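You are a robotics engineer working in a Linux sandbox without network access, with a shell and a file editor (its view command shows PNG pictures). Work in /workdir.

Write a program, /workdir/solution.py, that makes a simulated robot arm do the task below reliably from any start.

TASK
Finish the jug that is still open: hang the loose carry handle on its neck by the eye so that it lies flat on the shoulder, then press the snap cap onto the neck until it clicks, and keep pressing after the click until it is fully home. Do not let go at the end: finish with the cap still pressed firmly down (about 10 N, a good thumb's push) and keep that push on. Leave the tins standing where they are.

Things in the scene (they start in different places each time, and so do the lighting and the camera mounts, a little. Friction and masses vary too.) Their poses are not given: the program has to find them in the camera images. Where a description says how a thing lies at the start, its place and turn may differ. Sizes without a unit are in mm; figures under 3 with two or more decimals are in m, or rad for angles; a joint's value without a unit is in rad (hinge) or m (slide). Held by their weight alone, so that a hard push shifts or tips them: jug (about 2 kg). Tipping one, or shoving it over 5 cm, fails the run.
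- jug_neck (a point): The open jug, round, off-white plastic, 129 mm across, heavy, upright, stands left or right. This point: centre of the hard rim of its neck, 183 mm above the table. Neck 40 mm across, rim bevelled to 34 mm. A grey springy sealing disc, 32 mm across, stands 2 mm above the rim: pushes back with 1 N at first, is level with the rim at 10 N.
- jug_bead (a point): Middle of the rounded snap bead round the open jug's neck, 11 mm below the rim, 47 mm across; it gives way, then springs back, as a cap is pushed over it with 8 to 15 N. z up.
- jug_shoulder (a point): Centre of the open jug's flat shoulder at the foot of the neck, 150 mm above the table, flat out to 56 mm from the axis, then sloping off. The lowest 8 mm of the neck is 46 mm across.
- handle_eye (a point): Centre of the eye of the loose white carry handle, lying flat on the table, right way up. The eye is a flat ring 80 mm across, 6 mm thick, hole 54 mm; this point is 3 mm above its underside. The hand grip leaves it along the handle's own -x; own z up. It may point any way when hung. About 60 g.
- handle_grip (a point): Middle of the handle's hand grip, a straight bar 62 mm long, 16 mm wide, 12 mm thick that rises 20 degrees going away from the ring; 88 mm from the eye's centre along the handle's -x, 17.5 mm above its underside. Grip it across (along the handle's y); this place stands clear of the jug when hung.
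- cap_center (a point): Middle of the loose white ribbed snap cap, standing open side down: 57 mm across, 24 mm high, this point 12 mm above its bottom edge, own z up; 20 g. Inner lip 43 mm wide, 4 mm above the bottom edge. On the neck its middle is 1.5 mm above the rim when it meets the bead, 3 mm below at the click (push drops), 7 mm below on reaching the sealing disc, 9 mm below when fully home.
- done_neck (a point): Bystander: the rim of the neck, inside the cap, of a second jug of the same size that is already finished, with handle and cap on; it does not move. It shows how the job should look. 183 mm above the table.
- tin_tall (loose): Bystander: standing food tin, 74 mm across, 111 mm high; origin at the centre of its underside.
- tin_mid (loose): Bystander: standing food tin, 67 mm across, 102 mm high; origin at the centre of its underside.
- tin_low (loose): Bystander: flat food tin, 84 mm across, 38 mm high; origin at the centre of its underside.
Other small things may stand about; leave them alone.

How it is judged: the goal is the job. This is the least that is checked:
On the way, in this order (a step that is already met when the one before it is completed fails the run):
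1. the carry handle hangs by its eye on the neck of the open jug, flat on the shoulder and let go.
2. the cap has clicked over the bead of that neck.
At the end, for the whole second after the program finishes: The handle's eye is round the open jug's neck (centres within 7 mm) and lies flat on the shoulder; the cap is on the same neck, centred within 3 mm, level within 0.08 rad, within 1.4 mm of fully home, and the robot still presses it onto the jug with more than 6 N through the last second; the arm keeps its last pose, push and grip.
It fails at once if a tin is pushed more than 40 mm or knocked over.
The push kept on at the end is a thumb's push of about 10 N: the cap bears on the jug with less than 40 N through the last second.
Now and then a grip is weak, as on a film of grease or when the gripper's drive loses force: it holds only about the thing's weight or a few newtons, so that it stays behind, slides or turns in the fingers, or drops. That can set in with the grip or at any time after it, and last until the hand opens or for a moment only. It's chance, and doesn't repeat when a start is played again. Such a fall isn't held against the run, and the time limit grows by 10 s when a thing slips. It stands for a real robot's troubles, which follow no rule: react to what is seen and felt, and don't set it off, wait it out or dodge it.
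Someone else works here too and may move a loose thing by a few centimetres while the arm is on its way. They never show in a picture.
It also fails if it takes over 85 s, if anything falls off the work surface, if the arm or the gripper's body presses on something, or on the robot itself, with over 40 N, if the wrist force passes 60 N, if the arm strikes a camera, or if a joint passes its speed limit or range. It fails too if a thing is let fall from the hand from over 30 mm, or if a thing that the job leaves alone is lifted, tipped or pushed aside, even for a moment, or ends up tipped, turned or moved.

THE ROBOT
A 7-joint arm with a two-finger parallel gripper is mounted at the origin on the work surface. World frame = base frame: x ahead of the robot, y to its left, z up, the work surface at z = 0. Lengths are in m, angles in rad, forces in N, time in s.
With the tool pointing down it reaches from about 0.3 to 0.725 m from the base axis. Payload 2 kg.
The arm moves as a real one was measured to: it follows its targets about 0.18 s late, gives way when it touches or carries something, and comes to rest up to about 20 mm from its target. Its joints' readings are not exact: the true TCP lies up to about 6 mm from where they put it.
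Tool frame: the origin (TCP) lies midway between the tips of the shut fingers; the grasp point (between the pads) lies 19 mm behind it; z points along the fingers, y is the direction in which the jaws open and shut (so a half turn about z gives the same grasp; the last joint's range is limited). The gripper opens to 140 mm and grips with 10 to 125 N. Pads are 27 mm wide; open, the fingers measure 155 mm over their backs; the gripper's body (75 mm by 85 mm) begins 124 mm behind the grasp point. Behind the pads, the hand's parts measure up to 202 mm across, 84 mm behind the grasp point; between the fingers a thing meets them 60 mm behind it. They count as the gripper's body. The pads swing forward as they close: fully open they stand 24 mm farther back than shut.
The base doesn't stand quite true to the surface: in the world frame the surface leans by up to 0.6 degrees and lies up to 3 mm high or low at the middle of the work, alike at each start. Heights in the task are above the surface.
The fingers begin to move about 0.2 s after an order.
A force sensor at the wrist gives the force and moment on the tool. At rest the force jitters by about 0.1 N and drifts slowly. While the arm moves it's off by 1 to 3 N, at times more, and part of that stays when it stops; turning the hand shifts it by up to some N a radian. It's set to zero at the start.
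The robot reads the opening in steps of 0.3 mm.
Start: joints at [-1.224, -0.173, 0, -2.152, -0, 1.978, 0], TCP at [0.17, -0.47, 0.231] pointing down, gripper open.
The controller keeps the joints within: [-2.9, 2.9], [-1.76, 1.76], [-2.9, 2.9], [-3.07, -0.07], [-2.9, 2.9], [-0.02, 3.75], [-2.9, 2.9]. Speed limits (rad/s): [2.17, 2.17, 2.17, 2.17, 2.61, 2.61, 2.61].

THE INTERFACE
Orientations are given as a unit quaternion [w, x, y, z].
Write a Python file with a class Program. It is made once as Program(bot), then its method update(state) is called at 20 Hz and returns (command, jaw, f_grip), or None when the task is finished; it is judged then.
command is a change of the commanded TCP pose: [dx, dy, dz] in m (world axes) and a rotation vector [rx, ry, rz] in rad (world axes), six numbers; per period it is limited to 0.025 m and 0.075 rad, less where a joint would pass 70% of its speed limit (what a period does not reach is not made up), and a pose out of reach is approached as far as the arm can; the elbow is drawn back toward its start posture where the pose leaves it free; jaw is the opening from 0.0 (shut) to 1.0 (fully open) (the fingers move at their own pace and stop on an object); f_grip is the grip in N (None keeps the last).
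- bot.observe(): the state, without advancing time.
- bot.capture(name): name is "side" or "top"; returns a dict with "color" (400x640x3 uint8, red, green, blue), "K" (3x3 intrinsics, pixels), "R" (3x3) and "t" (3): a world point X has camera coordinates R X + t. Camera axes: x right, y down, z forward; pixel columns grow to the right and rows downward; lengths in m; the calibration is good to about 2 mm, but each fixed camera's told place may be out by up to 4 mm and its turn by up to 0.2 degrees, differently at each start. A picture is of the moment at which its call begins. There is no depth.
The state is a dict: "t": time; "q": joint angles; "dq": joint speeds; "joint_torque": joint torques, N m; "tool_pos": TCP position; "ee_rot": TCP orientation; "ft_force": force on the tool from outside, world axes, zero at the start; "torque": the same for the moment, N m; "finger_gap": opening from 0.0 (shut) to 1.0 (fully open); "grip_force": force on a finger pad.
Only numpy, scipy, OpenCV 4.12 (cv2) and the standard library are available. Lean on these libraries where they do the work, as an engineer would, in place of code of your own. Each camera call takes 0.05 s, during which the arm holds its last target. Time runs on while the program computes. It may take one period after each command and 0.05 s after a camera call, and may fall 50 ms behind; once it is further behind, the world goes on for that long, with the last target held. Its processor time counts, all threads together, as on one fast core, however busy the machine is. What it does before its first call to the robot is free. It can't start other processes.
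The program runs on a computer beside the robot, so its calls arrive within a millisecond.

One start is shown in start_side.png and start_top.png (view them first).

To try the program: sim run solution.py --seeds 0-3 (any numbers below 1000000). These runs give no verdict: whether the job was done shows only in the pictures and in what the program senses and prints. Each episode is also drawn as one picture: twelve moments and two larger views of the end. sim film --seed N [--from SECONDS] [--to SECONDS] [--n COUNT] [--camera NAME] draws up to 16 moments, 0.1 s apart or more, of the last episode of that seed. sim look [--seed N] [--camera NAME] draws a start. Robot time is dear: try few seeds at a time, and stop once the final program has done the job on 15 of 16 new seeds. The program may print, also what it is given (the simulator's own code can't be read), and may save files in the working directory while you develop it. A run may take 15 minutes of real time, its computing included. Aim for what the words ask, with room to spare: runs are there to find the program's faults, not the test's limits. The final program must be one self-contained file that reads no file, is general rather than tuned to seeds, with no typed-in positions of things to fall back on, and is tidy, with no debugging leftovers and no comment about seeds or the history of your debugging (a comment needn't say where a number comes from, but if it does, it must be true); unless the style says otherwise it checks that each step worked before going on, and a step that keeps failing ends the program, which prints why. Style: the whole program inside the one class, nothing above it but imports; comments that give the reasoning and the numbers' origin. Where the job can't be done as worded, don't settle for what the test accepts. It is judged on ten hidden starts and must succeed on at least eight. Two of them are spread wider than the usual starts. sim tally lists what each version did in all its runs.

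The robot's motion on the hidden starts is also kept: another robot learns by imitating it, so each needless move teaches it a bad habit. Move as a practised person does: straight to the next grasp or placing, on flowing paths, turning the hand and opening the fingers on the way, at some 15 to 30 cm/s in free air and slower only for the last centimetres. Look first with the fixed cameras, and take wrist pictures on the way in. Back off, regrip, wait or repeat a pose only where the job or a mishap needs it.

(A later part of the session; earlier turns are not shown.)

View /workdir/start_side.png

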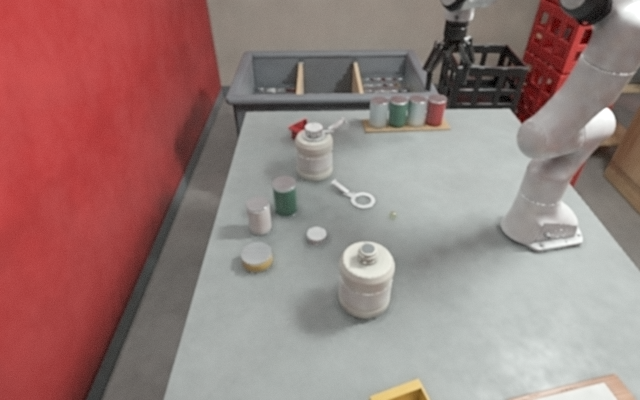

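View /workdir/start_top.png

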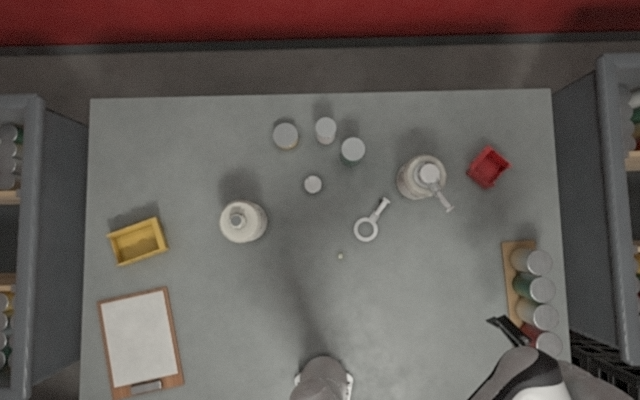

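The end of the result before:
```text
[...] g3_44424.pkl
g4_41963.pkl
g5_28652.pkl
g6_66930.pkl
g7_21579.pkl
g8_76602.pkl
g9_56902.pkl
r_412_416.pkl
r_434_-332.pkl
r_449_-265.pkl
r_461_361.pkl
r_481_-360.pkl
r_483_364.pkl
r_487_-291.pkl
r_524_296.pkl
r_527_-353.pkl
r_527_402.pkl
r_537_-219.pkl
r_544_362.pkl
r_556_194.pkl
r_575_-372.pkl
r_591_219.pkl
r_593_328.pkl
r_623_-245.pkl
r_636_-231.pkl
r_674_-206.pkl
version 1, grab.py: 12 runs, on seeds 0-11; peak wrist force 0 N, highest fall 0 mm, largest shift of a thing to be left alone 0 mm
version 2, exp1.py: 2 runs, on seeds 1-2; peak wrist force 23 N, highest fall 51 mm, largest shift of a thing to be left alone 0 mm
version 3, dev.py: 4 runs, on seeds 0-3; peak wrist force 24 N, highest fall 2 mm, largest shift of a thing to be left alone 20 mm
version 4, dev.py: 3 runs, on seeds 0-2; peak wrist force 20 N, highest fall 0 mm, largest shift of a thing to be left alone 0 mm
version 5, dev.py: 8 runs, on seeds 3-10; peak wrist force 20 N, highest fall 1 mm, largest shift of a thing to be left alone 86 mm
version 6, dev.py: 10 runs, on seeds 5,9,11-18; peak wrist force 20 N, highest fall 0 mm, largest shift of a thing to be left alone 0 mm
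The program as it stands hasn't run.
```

```bash
cd /workdir && sim --help; sim tally --help; ls -lt pics | head -40; ls /tmp/bash_jobs.$UID | wc -l; grep -l "seed 5" -r /tmp/bash_jobs.$UID/*/stdout | head
```

View /workdir/start_top.png

View /workdir/start_side.png

```text
usage: sim [-h] {run,look,film,tally} ...

positional arguments:
  {run,look,film,tally}

options:
  -h, --help            show this help message and exit
usage: sim tally [-h] [program]

positional arguments:
  program

options:
  -h, --help  show this help message and exit
total 44136
-rw-r--r-- 1 agent agent 1672831 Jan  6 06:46 film_39_18.png
-rw-r--r-- 1 agent agent 1692872 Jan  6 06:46 film_39_17.png
-rw-r--r-- 1 agent agent 1719656 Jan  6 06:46 film_39_16.png
-rw-r--r-- 1 agent agent 1658363 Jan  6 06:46 film_39_15.png
-rw-r--r-- 1 agent agent 1648518 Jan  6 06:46 film_39_14.png
-rw-r--r-- 1 agent agent 1599828 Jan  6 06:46 film_39_13.png
-rw-r--r-- 1 agent agent 1624019 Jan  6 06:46 film_39_12.png
-rw-r--r-- 1 agent agent 1684232 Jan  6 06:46 film_39_11.png
-rw-r--r-- 1 agent agent 1626022 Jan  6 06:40 film_31_9.png
-rw-r--r-- 1 agent agent 1683591 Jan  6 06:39 film_30_5.png
-rw-r--r-- 1 agent agent 1643529 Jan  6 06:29 film_29_10.png
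-rw-r--r-- 1 agent agent 1644522 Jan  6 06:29 film_29_9.png
-rw-r--r-- 1 agent agent 1719459 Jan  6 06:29 film_29_8.png
-rw-r--r-- 1 agent agent 1595598 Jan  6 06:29 film_29_7.png
-rw-r--r-- 1 agent agent 1675110 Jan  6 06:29 film_29_6.png
-rw-r--r-- 1 agent agent 1669984 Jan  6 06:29 film_29_5.png
-rw-r--r-- 1 agent agent 1672545 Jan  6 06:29 film_29_4.png
-rw-r--r-- 1 agent agent 1653124 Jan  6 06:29 film_29_3.png
-rw-r--r-- 1 agent agent 1649413 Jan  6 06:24 film_21_2.png
-rw-r--r-- 1 agent agent 1638401 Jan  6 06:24 film_21_1.png
-rw-r--r-- 1 agent agent 1645241 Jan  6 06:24 film_21_0.png
-rw-r--r-- 1 agent agent 1703236 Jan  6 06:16 film_18_3.png
-rw-r--r-- 1 agent agent 1635077 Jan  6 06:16 film_18_2.png
-rw-r--r-- 1 agent agent 1698772 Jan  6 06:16 film_18_1.png
-rw-r--r-- 1 agent agent 1678036 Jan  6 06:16 film_18_0.png
-rw-r--r-- 1 agent agent 1626125 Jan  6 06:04 film_14_2.png
-rw-r--r-- 1 agent agent 1671183 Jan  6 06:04 film_14_1.png
-rw-r--r-- 1 agent agent  307979 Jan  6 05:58 look_1.png
1
```

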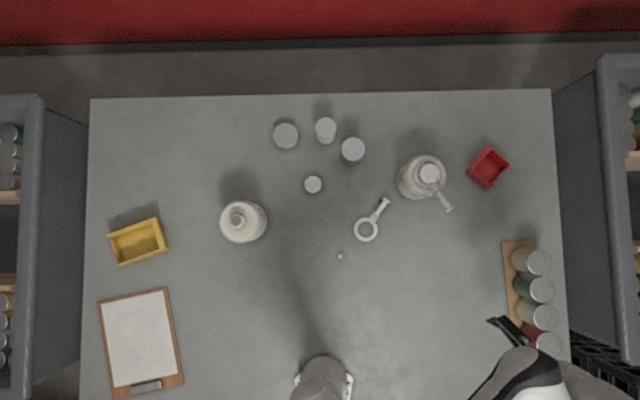

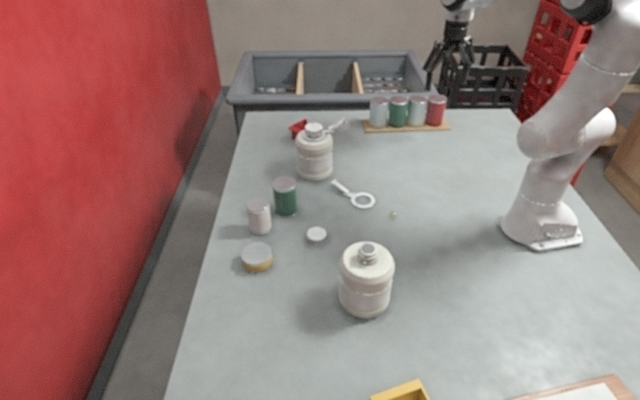

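View /workdir/pics/film_29_5.png

```bash
cd /workdir && sim tally dev.py; sim run --help; sim look --help
```

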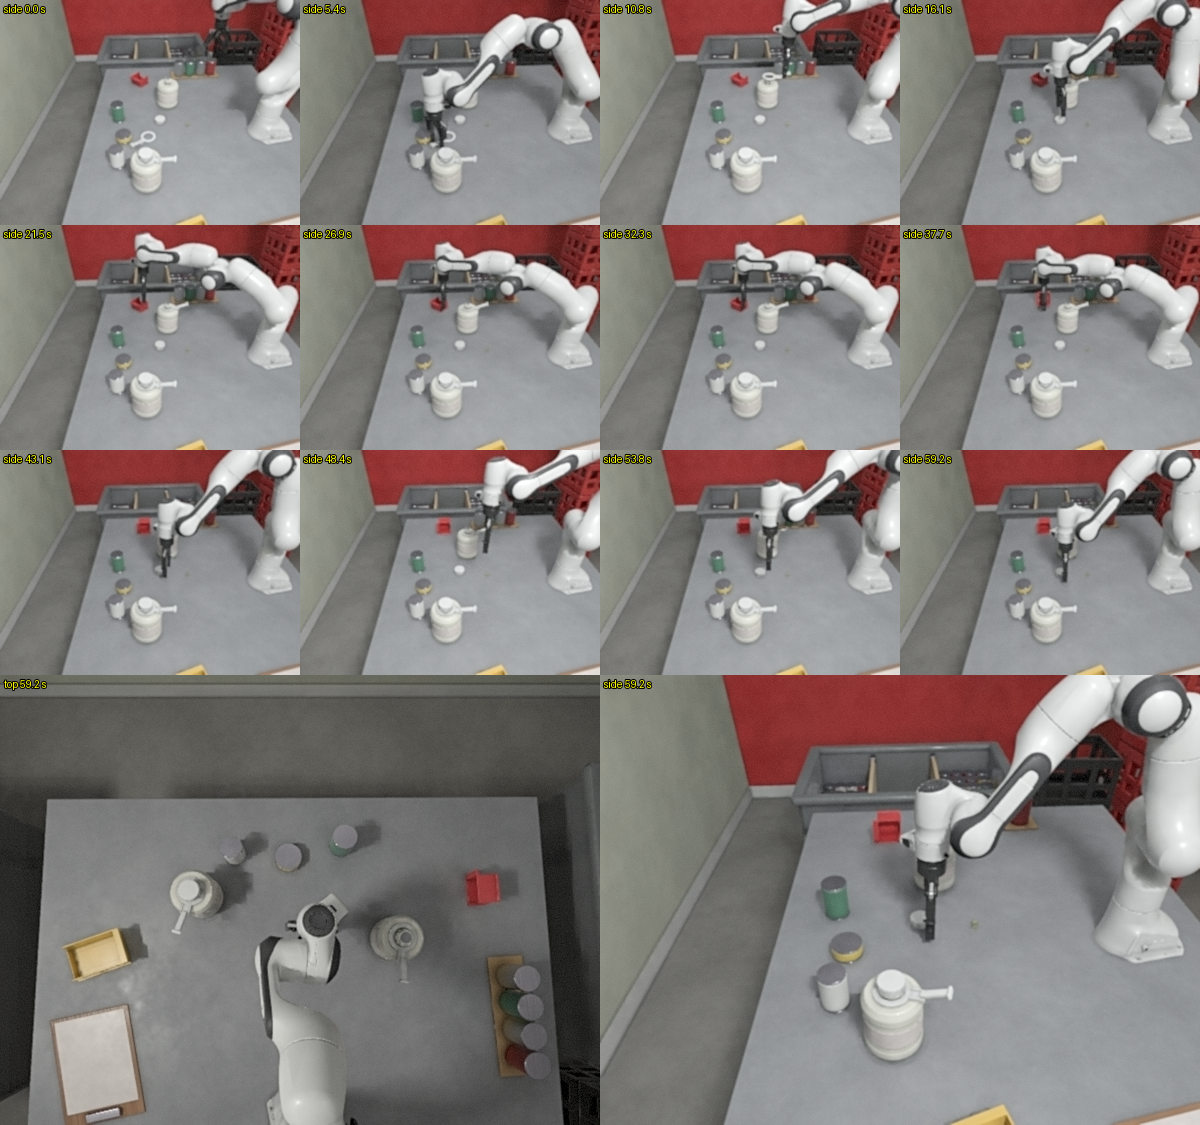

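```text
version 1, grab.py: 12 runs, on seeds 0-11; peak wrist force 0 N, highest fall 0 mm, largest shift of a thing to be left alone 0 mm
version 2, exp1.py: 2 runs, on seeds 1-2; peak wrist force 23 N, highest fall 51 mm, largest shift of a thing to be left alone 0 mm
version 3, dev.py: 4 runs, on seeds 0-3; peak wrist force 24 N, highest fall 2 mm, largest shift of a thing to be left alone 20 mm
version 4, dev.py: 3 runs, on seeds 0-2; peak wrist force 20 N, highest fall 0 mm, largest shift of a thing to be left alone 0 mm
version 5, dev.py: 8 runs, on seeds 3-10; peak wrist force 20 N, highest fall 1 mm, largest shift of a thing to be left alone 86 mm
version 6, dev.py as it stands: 10 runs, on seeds 5,9,11-18; peak wrist force 20 N, highest fall 0 mm, largest shift of a thing to be left alone 0 mm
usage: sim run [-h] [--seeds SEEDS] [--film] program

positional arguments:
  program

options:
  -h, --help     show this help message and exit
  --seeds SEEDS
  --film
usage: sim look [-h] [--seed SEED] [--camera CAMERA]

options:
  -h, --help       show this help message and exit
  --seed SEED
  --camera CAMERA
```

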